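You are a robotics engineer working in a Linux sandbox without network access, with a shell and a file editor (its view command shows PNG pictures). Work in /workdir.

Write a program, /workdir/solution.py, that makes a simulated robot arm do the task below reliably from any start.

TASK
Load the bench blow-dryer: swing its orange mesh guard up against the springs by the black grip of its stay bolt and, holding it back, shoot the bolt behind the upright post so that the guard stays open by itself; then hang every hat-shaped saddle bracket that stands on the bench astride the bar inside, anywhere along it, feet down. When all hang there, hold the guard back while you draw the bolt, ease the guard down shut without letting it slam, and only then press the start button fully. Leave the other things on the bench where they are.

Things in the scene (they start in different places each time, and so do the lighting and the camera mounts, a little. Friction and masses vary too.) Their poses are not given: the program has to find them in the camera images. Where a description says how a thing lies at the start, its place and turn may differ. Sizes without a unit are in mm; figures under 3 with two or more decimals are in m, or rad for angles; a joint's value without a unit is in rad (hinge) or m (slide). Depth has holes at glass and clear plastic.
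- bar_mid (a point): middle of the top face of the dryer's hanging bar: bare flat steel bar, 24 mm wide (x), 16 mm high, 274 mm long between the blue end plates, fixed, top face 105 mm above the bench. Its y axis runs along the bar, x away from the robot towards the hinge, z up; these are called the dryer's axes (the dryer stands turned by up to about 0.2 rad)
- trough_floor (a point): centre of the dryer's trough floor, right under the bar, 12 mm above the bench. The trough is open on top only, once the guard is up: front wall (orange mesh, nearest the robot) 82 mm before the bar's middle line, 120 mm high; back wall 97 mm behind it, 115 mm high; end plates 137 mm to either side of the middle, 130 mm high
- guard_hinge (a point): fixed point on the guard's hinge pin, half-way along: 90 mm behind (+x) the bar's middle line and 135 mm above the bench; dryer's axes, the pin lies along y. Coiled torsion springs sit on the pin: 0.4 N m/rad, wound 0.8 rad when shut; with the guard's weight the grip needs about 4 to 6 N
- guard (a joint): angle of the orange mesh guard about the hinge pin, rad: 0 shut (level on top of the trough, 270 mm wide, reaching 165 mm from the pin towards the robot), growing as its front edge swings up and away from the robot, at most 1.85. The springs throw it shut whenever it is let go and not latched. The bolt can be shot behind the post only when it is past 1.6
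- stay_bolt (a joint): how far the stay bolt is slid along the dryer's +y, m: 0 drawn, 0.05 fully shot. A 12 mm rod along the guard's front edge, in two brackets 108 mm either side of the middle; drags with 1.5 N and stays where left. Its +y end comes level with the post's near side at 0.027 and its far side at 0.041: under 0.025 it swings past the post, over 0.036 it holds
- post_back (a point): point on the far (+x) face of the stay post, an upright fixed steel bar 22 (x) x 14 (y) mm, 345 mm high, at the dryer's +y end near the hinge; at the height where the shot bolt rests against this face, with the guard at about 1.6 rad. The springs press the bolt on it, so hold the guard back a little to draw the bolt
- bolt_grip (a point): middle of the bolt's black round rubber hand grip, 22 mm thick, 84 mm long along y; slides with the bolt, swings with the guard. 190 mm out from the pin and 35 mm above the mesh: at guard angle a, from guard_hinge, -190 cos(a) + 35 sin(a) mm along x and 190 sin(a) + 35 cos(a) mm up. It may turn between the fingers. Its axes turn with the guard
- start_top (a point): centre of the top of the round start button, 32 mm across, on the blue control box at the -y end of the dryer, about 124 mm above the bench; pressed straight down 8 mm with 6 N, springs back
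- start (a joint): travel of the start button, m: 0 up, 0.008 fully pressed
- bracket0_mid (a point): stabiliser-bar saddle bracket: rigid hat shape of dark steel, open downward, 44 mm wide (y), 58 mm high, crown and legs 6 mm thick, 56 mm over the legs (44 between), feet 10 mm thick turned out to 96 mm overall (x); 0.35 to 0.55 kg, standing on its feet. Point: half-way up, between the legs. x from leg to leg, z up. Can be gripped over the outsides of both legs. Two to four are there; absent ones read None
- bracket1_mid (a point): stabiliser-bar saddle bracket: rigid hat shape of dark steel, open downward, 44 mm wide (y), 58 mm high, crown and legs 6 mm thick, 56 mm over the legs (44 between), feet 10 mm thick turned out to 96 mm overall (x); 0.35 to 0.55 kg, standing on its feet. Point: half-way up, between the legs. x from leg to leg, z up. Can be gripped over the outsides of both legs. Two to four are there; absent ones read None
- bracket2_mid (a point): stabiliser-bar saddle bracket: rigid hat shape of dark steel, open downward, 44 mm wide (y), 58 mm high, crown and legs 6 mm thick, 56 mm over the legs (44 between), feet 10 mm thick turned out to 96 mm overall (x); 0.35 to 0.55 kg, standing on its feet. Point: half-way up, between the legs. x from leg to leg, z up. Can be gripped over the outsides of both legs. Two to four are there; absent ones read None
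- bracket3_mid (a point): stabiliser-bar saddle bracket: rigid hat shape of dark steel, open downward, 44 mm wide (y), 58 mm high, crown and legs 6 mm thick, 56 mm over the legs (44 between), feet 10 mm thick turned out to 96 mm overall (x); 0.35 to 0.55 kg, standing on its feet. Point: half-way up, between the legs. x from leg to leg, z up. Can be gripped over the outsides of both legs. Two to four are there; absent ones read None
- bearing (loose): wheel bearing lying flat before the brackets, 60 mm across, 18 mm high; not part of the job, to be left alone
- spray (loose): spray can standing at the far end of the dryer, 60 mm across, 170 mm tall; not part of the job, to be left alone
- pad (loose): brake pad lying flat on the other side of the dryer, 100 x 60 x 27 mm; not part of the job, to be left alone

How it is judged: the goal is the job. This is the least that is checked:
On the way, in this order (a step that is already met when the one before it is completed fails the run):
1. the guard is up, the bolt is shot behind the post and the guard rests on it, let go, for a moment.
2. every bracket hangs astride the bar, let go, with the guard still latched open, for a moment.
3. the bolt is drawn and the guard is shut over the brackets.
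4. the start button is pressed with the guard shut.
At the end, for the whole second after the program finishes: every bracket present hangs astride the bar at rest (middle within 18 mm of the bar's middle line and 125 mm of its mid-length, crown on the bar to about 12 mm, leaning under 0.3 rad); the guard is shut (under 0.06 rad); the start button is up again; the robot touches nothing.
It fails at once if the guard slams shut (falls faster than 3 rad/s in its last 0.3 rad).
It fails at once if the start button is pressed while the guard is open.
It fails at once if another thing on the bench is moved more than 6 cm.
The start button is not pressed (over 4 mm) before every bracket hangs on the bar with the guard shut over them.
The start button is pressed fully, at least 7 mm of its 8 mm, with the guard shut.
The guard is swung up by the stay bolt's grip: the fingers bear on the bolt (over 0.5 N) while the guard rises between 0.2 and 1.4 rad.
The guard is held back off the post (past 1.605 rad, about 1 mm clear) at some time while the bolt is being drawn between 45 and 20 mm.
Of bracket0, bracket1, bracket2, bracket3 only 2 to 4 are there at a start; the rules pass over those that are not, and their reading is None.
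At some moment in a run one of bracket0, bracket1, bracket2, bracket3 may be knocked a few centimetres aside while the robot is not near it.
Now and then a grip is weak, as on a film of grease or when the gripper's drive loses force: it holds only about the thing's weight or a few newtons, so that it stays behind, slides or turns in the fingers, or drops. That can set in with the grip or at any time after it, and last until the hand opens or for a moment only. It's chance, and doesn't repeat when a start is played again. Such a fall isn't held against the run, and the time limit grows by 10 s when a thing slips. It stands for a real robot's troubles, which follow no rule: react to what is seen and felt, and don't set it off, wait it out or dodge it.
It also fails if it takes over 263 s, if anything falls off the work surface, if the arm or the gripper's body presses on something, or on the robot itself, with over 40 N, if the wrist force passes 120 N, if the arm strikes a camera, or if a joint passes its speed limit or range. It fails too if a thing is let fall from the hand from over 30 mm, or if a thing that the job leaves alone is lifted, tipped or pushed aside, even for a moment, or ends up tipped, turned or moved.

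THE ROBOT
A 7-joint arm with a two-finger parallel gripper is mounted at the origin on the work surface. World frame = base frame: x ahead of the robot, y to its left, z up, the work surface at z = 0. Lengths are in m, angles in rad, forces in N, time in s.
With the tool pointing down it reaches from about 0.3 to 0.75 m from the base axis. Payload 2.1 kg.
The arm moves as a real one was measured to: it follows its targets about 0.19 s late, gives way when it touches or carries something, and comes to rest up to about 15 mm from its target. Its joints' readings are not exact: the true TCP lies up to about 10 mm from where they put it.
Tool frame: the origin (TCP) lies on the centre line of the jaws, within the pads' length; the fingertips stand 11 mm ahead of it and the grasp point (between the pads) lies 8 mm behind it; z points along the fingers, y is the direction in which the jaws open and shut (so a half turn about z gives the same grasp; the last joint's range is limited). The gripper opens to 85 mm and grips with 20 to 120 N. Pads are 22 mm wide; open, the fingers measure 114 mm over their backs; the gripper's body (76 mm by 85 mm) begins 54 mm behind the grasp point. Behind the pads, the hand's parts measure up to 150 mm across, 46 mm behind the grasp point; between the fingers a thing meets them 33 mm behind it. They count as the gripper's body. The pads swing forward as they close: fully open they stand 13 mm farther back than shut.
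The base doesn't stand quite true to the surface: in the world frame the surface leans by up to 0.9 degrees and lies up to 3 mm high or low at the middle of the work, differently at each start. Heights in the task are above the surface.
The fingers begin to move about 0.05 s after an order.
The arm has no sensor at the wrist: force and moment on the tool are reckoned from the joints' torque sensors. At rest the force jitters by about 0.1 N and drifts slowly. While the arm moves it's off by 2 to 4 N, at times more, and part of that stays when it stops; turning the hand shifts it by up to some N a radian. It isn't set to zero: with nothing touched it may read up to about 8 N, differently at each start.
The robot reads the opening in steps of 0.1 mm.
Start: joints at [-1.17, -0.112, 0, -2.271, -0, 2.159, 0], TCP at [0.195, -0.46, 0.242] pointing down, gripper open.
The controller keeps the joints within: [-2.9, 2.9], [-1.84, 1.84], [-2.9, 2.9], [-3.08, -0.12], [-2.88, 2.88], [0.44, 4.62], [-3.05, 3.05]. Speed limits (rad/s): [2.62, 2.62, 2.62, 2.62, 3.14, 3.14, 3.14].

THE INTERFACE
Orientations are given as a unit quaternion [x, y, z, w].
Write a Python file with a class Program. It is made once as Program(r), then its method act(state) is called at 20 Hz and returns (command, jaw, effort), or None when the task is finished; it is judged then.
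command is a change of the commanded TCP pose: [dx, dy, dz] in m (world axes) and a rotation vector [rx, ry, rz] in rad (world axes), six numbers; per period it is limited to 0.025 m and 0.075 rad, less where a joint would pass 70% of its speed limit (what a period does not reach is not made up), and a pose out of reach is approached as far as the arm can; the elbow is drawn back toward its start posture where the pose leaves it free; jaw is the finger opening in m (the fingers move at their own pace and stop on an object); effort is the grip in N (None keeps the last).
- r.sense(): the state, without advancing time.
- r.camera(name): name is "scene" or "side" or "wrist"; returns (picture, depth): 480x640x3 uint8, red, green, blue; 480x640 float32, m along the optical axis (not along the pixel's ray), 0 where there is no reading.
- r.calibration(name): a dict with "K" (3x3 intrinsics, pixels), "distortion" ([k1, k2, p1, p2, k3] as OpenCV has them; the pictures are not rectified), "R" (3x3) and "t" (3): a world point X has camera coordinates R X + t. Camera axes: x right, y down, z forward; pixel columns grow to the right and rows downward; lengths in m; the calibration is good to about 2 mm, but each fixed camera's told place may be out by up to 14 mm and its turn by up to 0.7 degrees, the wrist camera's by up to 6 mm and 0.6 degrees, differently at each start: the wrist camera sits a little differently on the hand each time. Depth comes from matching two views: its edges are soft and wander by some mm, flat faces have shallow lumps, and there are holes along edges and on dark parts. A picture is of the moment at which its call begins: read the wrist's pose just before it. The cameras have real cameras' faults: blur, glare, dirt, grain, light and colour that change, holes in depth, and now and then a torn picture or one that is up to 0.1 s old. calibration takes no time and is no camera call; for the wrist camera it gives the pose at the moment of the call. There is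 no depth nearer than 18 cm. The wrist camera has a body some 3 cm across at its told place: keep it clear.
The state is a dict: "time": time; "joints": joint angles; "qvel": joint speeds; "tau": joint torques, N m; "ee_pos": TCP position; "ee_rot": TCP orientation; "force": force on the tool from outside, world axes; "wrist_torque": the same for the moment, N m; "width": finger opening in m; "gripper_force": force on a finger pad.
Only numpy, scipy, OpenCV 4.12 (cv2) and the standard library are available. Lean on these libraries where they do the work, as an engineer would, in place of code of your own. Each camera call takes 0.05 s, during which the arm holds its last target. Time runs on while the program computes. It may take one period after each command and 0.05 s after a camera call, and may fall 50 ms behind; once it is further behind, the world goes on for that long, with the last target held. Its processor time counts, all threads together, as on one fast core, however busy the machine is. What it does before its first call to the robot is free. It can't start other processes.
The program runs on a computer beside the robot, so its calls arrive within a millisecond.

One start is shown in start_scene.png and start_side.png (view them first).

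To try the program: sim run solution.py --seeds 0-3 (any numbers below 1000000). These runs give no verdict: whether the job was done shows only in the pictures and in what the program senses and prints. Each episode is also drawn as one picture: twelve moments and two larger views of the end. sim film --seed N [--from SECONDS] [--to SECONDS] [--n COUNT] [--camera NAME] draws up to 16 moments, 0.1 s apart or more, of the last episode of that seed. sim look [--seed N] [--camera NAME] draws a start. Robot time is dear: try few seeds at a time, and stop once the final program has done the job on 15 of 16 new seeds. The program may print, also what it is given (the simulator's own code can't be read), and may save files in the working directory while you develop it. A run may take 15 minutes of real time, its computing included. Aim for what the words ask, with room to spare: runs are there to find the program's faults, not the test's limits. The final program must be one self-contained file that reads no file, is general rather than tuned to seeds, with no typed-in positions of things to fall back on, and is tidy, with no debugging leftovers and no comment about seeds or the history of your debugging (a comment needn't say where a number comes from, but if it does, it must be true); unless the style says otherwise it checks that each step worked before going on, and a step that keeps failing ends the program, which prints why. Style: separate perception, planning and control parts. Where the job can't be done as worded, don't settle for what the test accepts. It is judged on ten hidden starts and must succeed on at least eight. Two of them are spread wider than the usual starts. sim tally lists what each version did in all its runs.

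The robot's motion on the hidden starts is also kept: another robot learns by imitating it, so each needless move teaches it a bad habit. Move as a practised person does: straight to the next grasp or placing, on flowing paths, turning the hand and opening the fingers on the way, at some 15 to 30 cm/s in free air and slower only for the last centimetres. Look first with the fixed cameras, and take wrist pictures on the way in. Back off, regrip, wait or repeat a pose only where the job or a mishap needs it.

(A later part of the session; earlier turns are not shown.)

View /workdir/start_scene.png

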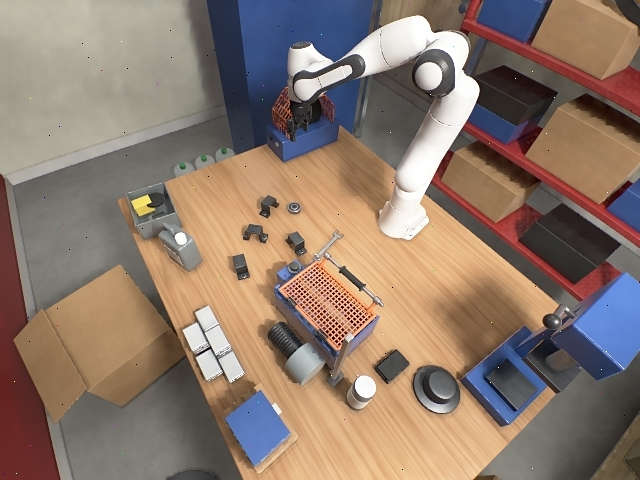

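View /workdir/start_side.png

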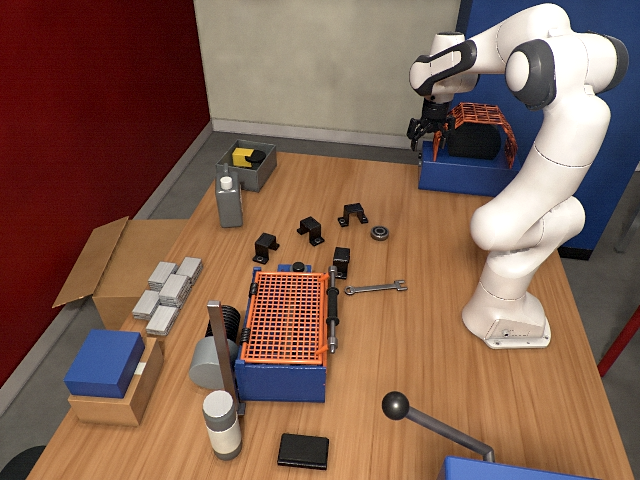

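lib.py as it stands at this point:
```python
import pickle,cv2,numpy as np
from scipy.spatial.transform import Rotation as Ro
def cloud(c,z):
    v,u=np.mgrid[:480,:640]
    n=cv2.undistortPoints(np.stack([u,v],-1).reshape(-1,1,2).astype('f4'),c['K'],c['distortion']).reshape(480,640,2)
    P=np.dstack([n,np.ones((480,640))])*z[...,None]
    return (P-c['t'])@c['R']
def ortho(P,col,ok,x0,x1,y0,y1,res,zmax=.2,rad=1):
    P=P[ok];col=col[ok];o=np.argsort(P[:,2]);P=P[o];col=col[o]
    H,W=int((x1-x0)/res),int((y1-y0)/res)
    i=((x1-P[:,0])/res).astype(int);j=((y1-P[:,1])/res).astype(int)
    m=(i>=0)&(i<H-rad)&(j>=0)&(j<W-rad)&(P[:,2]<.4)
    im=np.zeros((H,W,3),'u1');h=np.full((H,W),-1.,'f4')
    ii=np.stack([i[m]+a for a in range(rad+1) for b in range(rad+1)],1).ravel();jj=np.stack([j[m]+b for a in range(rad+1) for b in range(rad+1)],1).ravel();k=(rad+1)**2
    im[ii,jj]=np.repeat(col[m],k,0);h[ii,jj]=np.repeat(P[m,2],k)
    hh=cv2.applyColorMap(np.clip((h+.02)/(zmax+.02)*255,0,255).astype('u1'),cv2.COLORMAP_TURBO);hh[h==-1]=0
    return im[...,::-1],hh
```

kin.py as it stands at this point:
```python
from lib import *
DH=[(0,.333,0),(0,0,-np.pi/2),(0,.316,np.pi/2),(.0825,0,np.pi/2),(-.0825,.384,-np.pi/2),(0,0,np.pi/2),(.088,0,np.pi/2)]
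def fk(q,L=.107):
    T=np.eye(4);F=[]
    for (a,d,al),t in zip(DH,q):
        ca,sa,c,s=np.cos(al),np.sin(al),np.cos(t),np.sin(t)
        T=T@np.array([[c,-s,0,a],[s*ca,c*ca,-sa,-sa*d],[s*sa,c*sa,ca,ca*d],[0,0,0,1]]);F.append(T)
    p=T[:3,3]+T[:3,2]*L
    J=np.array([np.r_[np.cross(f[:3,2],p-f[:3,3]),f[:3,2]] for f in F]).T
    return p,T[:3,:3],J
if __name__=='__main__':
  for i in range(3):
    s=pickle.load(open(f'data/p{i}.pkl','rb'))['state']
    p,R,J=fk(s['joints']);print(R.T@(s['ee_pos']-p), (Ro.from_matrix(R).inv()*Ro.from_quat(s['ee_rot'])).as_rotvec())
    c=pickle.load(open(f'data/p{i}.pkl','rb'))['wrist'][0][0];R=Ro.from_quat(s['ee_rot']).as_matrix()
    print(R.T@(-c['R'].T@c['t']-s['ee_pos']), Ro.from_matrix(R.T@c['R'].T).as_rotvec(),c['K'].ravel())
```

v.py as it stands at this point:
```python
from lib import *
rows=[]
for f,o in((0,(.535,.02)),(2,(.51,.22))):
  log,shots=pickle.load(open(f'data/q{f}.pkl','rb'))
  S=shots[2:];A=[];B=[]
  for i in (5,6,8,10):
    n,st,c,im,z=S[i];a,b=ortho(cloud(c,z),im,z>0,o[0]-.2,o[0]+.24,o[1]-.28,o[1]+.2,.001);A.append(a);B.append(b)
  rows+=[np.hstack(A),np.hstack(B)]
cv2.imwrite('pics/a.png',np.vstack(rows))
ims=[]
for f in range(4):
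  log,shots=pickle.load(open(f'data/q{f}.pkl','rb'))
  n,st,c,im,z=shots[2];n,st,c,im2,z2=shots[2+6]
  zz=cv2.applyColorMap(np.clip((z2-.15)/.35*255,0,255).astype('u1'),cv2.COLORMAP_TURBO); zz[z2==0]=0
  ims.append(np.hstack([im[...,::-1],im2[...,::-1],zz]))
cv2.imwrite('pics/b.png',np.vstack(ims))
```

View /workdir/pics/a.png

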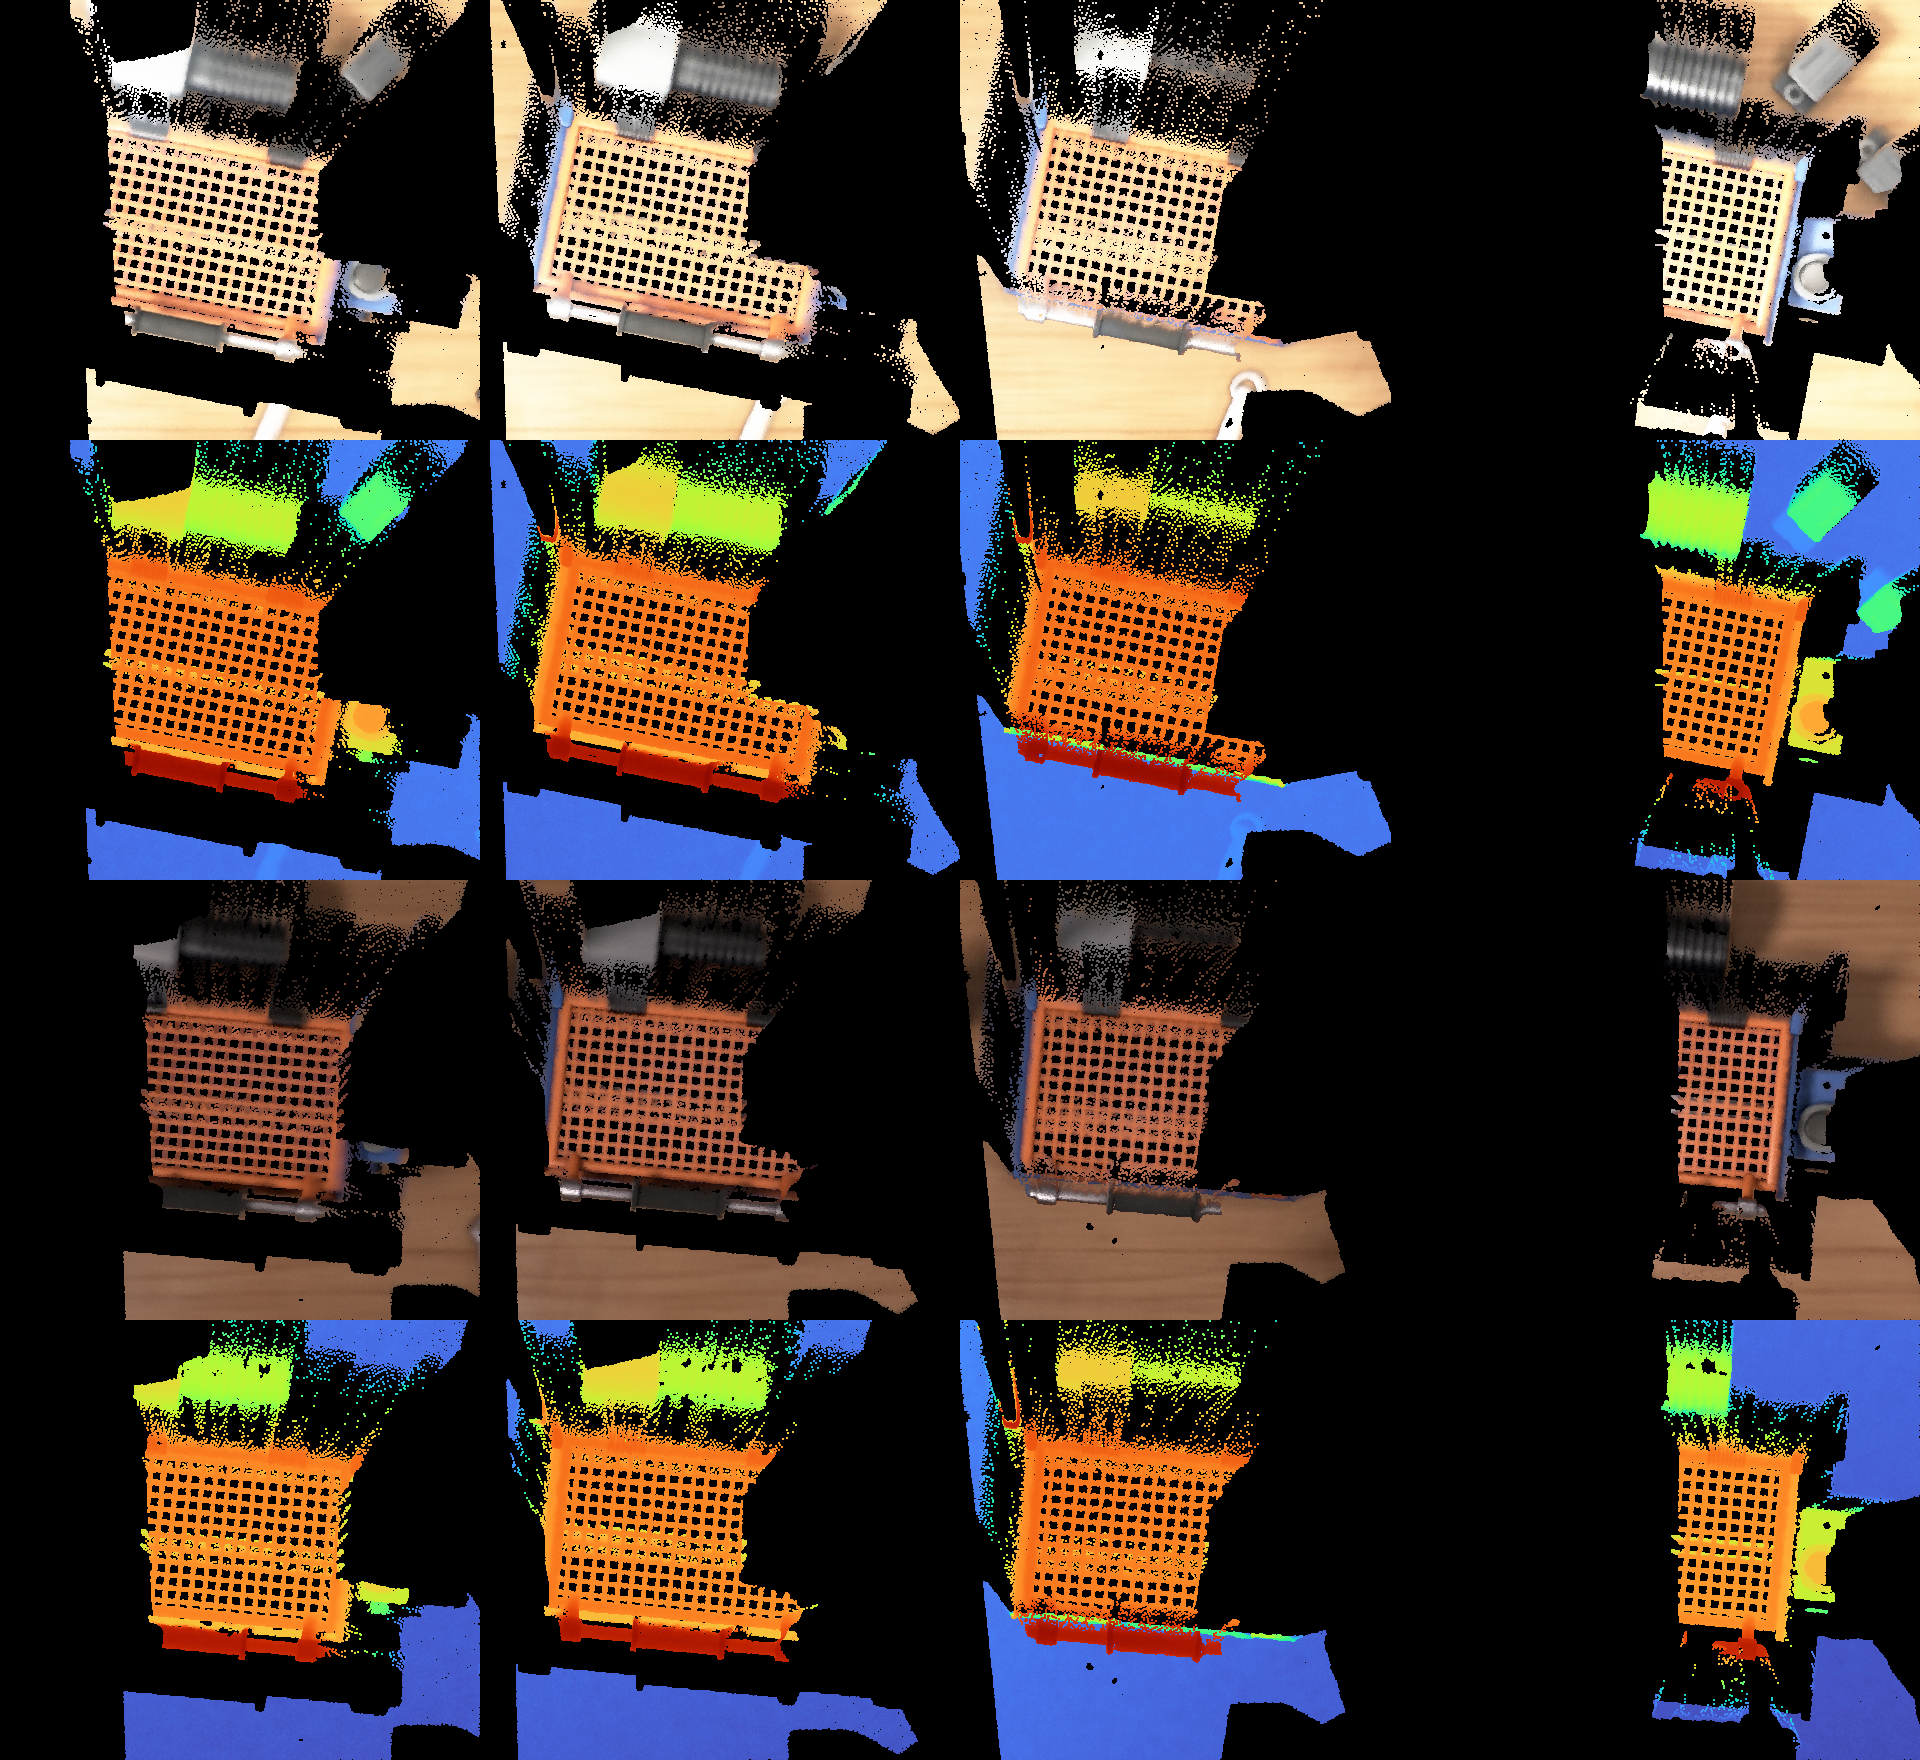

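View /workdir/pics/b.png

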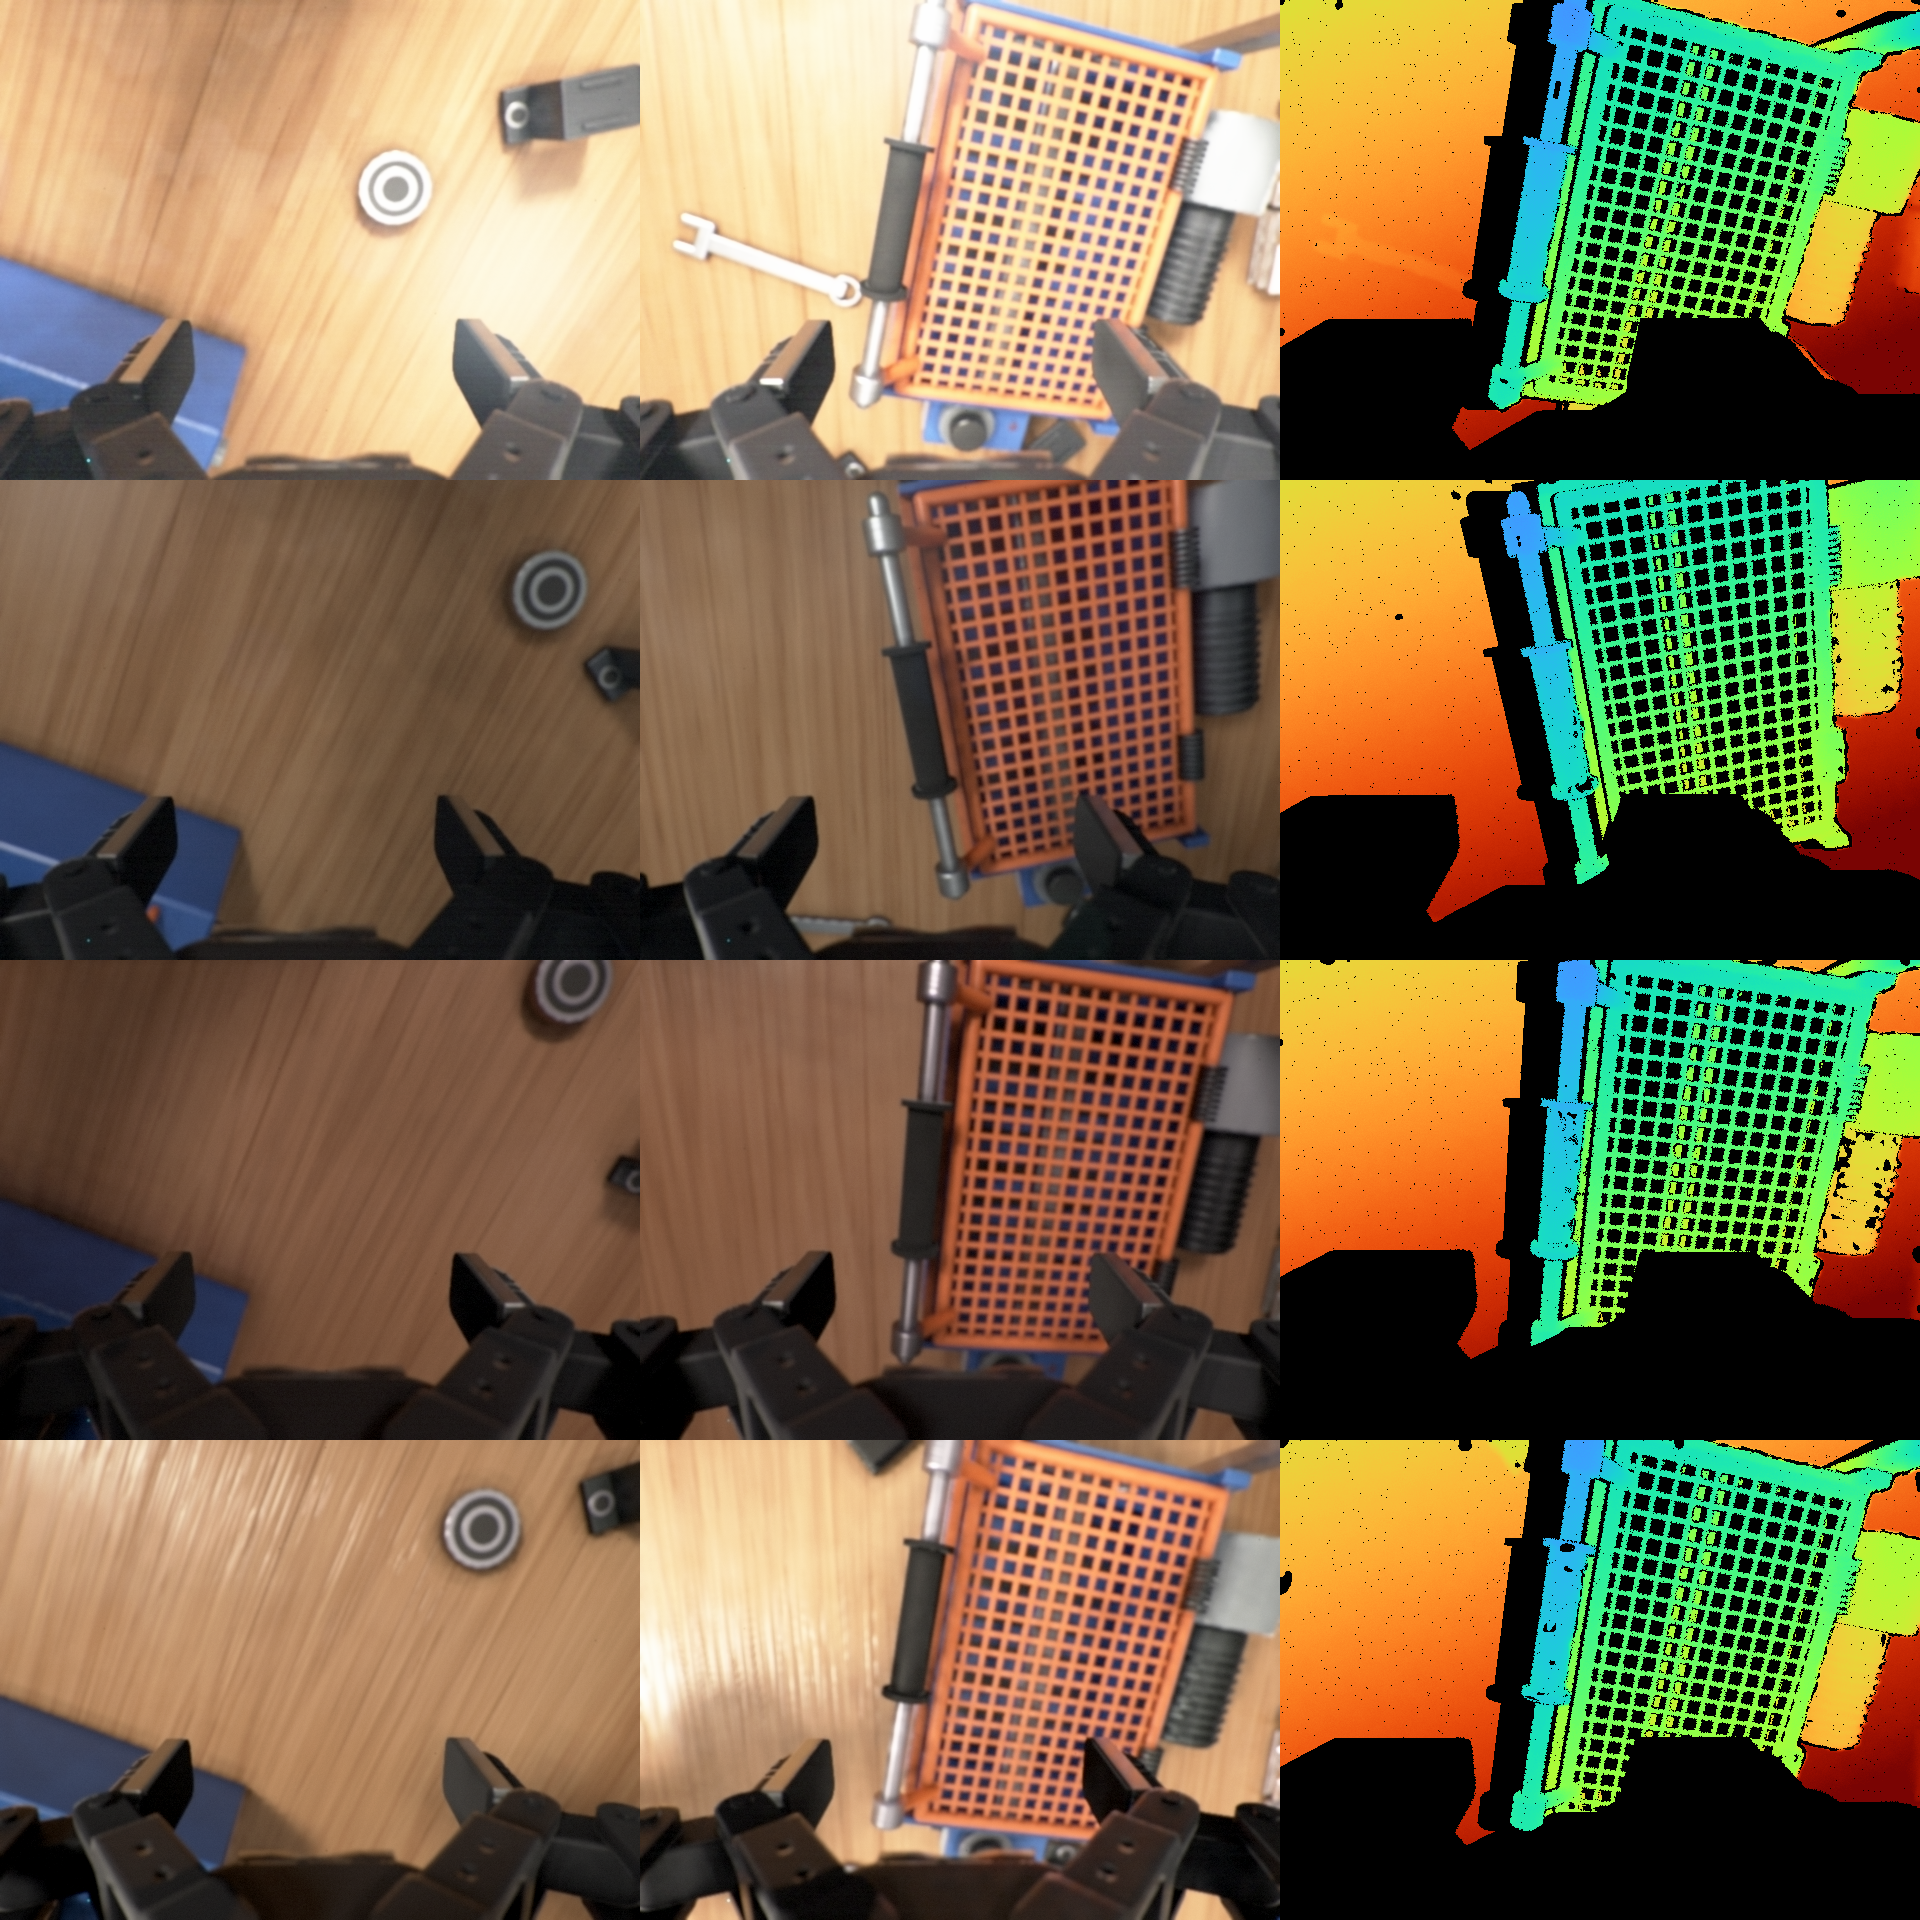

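```bash
cd /workdir; cat > v.py <<'E'
from lib import *
rows=[]
for i in range(8):
    d=pickle.load(open(f'data/p{i}.pkl','rb'))
    c,im,z=d['wrist'][0]
    m=cv2.morphologyEx((z==0).astype('u1'),cv2.MORPH_OPEN,np.ones((5,5),'u1'))
    o=im[...,::-1].copy();o=(255*(o/255.)**.6).astype('u1');o=cv2.resize(o[270:380,130:520],None,fx=2,fy=2)
    mm=cv2.resize(m[270:380,130:520],None,fx=2,fy=2,interpolation=0)
    o[(mm-cv2.erode(mm,np.ones((3,3),'u1')))>0]=(0,255,0);rows.append(o)
    for c,im,z in d['wrist']:
      m=cv2.morphologyEx((z==0).astype('u1'),cv2.MORPH_OPEN,np.ones((5,5),'u1'))
      n,l=cv2.connectedComponents(m);m=l==l[-1,320]
      top=m.argmax(0);out=[]
      for a,b in((40,260),(300,560)):
        t=top[a:b].min();out+=[t]+[a+np.nonzero(m[t+k,a:b])[0][[0,-1]] for k in (2,4,12)]
      print(i,*out)
cv2.imwrite('pics/a.png',np.hstack([np.vstack(rows[:4]),np.vstack(rows[4:])]))
E
python3 v.py
```

View /workdir/pics/a.png

```text
0 319 [ 59 189] [ 57 190] [ 47 191] 318 [344 482] [344 483] [342 490]
0 319 [ 59 189] [ 57 190] [ 47 191] 318 [344 483] [344 484] [342 490]
0 319 [ 59 190] [ 57 190] [ 47 191] 317 [344 481] [344 482] [342 489]
1 318 [ 64 190] [ 61 190] [ 51 191] 319 [340 475] [339 477] [338 483]
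1 318 [ 64 190] [ 61 190] [ 51 191] 319 [340 475] [339 476] [338 483]
1 318 [ 64 190] [ 61 190] [ 51 192] 319 [340 476] [339 477] [338 483]
2 309 [ 50 183] [ 47 184] [ 40 185] 309 [338 479] [337 481] [335 488]
2 309 [ 50 182] [ 47 184] [ 40 185] 309 [338 478] [337 480] [335 487]
2 309 [ 50 183] [ 47 183] [ 40 185] 309 [338 479] [337 481] [335 487]
3 316 [ 43 172] [ 41 173] [ 40 174] 314 [326 462] [325 463] [323 469]
3 316 [ 43 172] [ 41 173] [ 40 174] 314 [326 462] [325 463] [323 470]
3 316 [ 43 172] [ 41 173] [ 40 174] 314 [326 462] [325 463] [323 470]
4 298 [ 62 188] [ 59 189] [ 47 191] 297 [340 470] [340 472] [337 479]
4 298 [ 62 188] [ 59 189] [ 47 190] 297 [340 471] [340 472] [337 479]
4 298 [ 62 189] [ 59 189] [ 47 191] 297 [340 470] [340 473] [337 480]
5 291 [ 59 191] [ 55 191] [ 43 192] 292 [342 478] [342 480] [340 487]
5 291 [ 59 191] [ 55 191] [ 43 192] 292 [342 479] [342 481] [340 487]
5 291 [ 59 191] [ 55 191] [ 43 192] 292 [342 479] [342 480] [340 487]
6 314 [ 53 186] [ 50 188] [ 40 188] 313 [344 486] [343 488] [342 494]
6 314 [ 53 186] [ 50 187] [ 40 188] 313 [344 486] [343 488] [342 495]
6 314 [ 53 187] [ 50 187] [ 40 188] 313 [344 486] [343 487] [342 494]
7 310 [ 46 179] [ 43 179] [ 40 180] 309 [331 471] [331 473] [328 479]
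7 310 [ 46 178] [ 43 179] [ 40 180] 309 [331 471] [331 473] [328 480]
7 310 [ 46 178] [ 43 179] [ 40 180] 309 [331 472] [331 473] [328 479]
```

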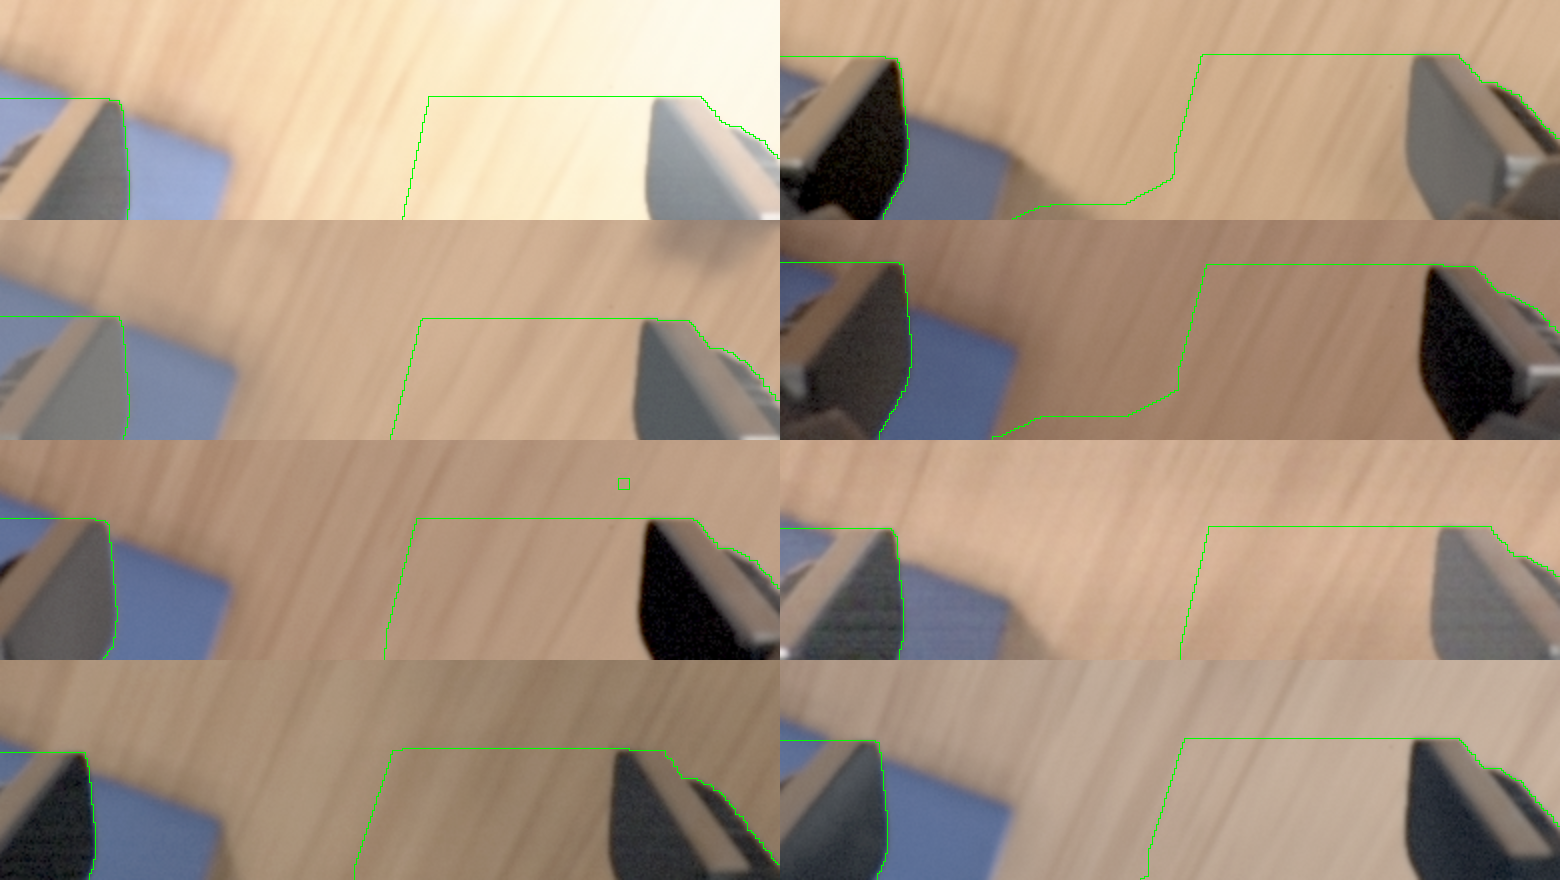

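```bash
cd /workdir; cat > v.py <<'E'
from lib import *
from scipy.optimize import least_squares
def mount(st,c,z):
    m=cv2.morphologyEx((z==0).astype('u1'),cv2.MORPH_OPEN,np.ones((5,5),'u1'))
    n,l=cv2.connectedComponents(m);m=l==l[-1,320];top=np.where(m.any(0),m.argmax(0),480);px=[]
    for a,b in((60,260),(300,560)):
        t=top[a:b].min();px.append((a+np.nonzero(m[t+2,a:b])[0][-1],t))
    px=np.array(px,'f4');px[1,0]-=1
    d=np.c_[cv2.undistortPoints(px[:,None],c['K'],c['distortion'])[:,0],[1,1]]
    R=Ro.from_quat(st['ee_rot']).as_matrix();d=d@c['R']@R;d/=np.linalg.norm(d,axis=1)[:,None]
    w=st['width']/2;X=np.array([[-.011,w,-.002],[-.011,-w-.0075,-.002]])
    A=[np.eye(3)-np.outer(k,k) for k in d];o=np.linalg.solve(sum(A),sum(a@x for a,x in zip(A,X)))
    return o-R.T@(-c['R'].T@c['t']-st['ee_pos'])
M=[]
for i in range(8):
    d=pickle.load(open(f'data/p{i}.pkl','rb'));c,im,z=d['wrist'][0];M.append(mount(d['state'],c,z)*1e3)
print(np.round(M,1),np.mean(M,0))
rows=[]
for f in range(4):
  log,shots=pickle.load(open(f'data/q{f}.pkl','rb'));S=shots[2:]
  off=mount(S[0][1],S[0][2],S[0][4]);PP=[]
  for i in(4,5,6,7,8,10):
    n,st,c,im,z=S[i];P=cloud(c,z)+Ro.from_quat(st['ee_rot']).apply(off);ok=z>0
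    Q=P[ok&(abs(P[...,2])<.025)];A=np.c_[Q[:,:2]-st['ee_pos'][:2],np.ones(len(Q))];w=np.ones(len(Q),bool)
    for t in(.01,.004,.002,.002):k=np.linalg.lstsq(A[w],Q[w,2],rcond=None)[0];w=abs(A@k-Q[:,2])<t
    P[...,2]-=(P[...,:2]-st['ee_pos'][:2])@k[:2]+k[2];PP.append((P,im,ok))
    if i in(4,10): print(f,i,k.round(4));continue
    Q=P[ok&(P[...,2]>.165)&(P[...,2]<.19)];Q=Q[abs(Q[:,0]-np.median(Q[:,0]))<.05]
    p=np.polyfit(Q[:,1],Q[:,0],1);w=-np.arctan(p[0]);D=Ro.from_euler('z',w).as_matrix();L=Q@D
    g=L[(L[:,2]>.1765)&(abs(L[:,1]-np.median(L[:,1]))<.075)];yc=np.mean(np.percentile(g[:,1],[1,99]));g=L[abs(L[:,1]-yc)<.035]
    r=least_squares(lambda a:np.hypot(g[:,0]-a[0],g[:,2]-a[1])-.011,[np.median(g[:,0]),.17],loss='cauchy',f_scale=.001).x
    o=D@[r[0]+.1,yc,0];print(f,i,k.round(4),o.round(4),round(w,3),r[1].round(4))
    if i==6: O,DD=o,D
  if f in(0,1):
   for j in(2,5) if f==0 else (2,0):
    P,im,ok=PP[j];L=(P-O)@DD;a,b=ortho(L,im,ok,-.14,.26,-.24,.2,.0005,rad=2);a=a.copy()
    for I in (a,b):
     for v in np.arange(-.2,.26,.05):
      cv2.line(I,(0,int((.26-v)/.0005)),(880,int((.26-v)/.0005)),(255,255,255));cv2.putText(I,'%.2f'%v,(0,int((.26-v)/.0005)),0,.5,(0,255,0))
      cv2.line(I,(int((.2-v)/.0005),0),(int((.2-v)/.0005),800),(255,255,255));cv2.putText(I,'%.2f'%v,(int((.2-v)/.0005),12),0,.5,(0,255,0))
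    rows.append(a)
    for nm,x0,x1,y0,y1 in[('mesh',-.05,.07,-.1,.1),('box',.0,.03,-.19,-.16),('btn',-.03,-.01,-.185,-.165),('motor',.17,.19,-.04,.02),('fan',.17,.19,.06,.1)]:
      m=ok&(L[...,0]>x0)&(L[...,0]<x1)&(L[...,1]>y0)&(L[...,1]<y1)
      if m.sum():print('   ',nm,np.percentile(L[m][:,2],[20,50,90]).round(4))
cv2.imwrite('pics/a.png',np.vstack([np.hstack(rows[:2]),np.hstack(rows[2:])]))
E
python3 v.py
cat > v2.py <<'E'
from kin import *
for f in range(4):
  log,_=pickle.load(open(f'data/q{f}.pkl','rb'));A=[];b=[]
  t=np.array([l[0]['time'] for l in log]);qd=np.array([l[0]['qvel'] for l in log]);qdd=np.gradient(qd,t,axis=0)
  for i in range(3,len(log)-1):
    st=log[i][0]
    if abs(t[i]-t[i-3]-.15)>.01 or np.abs(qd[i]).max()<.08: continue
    e=np.r_[log[i-1][1]-st['ee_pos'],(Ro.from_quat(log[i-1][2])*Ro.from_quat(st['ee_rot']).inv()).as_rotvec()]
    J=fk(st['joints'],.2694)[2];W=np.array([1,1,1,.3,.3,.3])[:,None]
    A.append(W*np.hstack([J*qd[i],J*np.tanh(qd[i]/.02),(J@qdd[i])[:,None]]));b.append(e*W[:,0])
  A=np.vstack(A);b=np.concatenate(b);k=np.linalg.lstsq(A,b,rcond=None)[0];print(k.round(3),np.std(A@k-b))
E
python3 v2.py
```

View /workdir/pics/a.png

```text
[[-4.8  2.5  3.6]
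 [-6.5  1.6  0. ]
 [-1.3  1.   4.1]
 [-4.4 -3.4  2. ]
 [-0.5  0.5 -3.2]
 [ 2.3  2.3 -1.4]
 [-1.9  2.6  6.1]
 [-2.3 -0.8  2.4]] [-2.40709891  0.78531601  1.69588287]
0 4 [ 0.0028 -0.0127  0.0047]
0 5 [ 0.0081 -0.0104  0.0066] [0.5422 0.0263 0.    ] -0.194 0.1697
0 6 [ 0.0078 -0.0082  0.0062] [0.5421 0.0209 0.    ] -0.198 0.1697
0 7 [ 0.0354 -0.0116  0.0023] [0.5419 0.0283 0.    ] -0.196 0.1697
0 8 [ 0.0082 -0.0014  0.007 ] [0.5442 0.0332 0.    ] -0.196 0.1697
0 10 [ 0.0048 -0.013   0.0048]
    mesh [0.1343 0.1355 0.1365]
    motor [0.0844 0.0869 0.089 ]
    fan [0.1012 0.1036 0.1052]
    mesh [0.135  0.1357 0.1366]
    box [0.0996 0.1004 0.1134]
    btn [0.1212 0.1236 0.1247]
    motor [0.0828 0.0862 0.0891]
1 4 [-0.0007 -0.0202  0.0043]
1 5 [ 0.0076 -0.0155  0.0059] [0.4941 0.2578 0.    ] 0.178 0.1695
1 6 [ 0.0065 -0.0094  0.0051] [0.4912 0.2802 0.    ] 0.171 0.1695
1 7 [ 0.0067 -0.0066  0.0055] [0.4896 0.2865 0.    ] 0.172 0.1693
1 8 [ 0.0053 -0.0001  0.0066] [0.4865 0.3001 0.    ] 0.161 0.1693
1 10 [ 0.0047 -0.0129  0.0039]
    mesh [0.1345 0.1355 0.1366]
    motor [0.083  0.0859 0.0888]
    fan [0.1023 0.1039 0.1054]
    box [0.0991 0.1031 0.1298]
    btn [0.0995 0.1226 0.1377]
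2 4 [ 0.0146 -0.0034  0.002 ]
2 5 [0.0195 0.0025 0.0043] [0.5251 0.186  0.    ] -0.091 0.1699
2 6 [0.0217 0.0067 0.0055] [0.5284 0.2236 0.    ] -0.101 0.1698
2 7 [0.0218 0.0095 0.0061] [0.5293 0.2395 0.    ] -0.097 0.1696
2 8 [0.0206 0.0176 0.0065] [0.5285 0.2445 0.    ] -0.095 0.1698
2 10 [0.0199 0.0026 0.0036]
3 4 [ 0.0084 -0.0243  0.0098]
3 5 [ 0.008  -0.0173  0.007 ] [0.5117 0.1784 0.    ] -0.167 0.169
3 6 [ 0.0102 -0.0131  0.0071] [0.5212 0.2321 0.    ] -0.168 0.1694
3 7 [ 0.036  -0.0105  0.0024] [0.5226 0.2545 0.    ] -0.169 0.1694
3 8 [ 0.0087 -0.005   0.0083] [0.5238 0.2621 0.    ] -0.159 0.1692
3 10 [ 0.0082 -0.0167  0.0066]
[ 0.225  0.222  0.156  0.201  0.17   0.136  0.199 -0.005  0.006  0.004
  0.01   0.012  0.031  0.011  0.009] 0.0045548126050750865
[0.155 0.239 0.172 0.232 0.197 0.194 0.177 0.006 0.01  0.001 0.008 0.013
 0.018 0.019 0.014] 0.0036401887458136994
[0.161 0.237 0.165 0.228 0.195 0.193 0.176 0.004 0.01  0.001 0.009 0.014
 0.018 0.018 0.015] 0.0037361649725140564
[0.16  0.238 0.165 0.227 0.197 0.19  0.176 0.004 0.01  0.001 0.009 0.013
 0.019 0.018 0.015] 0.0037116049760359533
```

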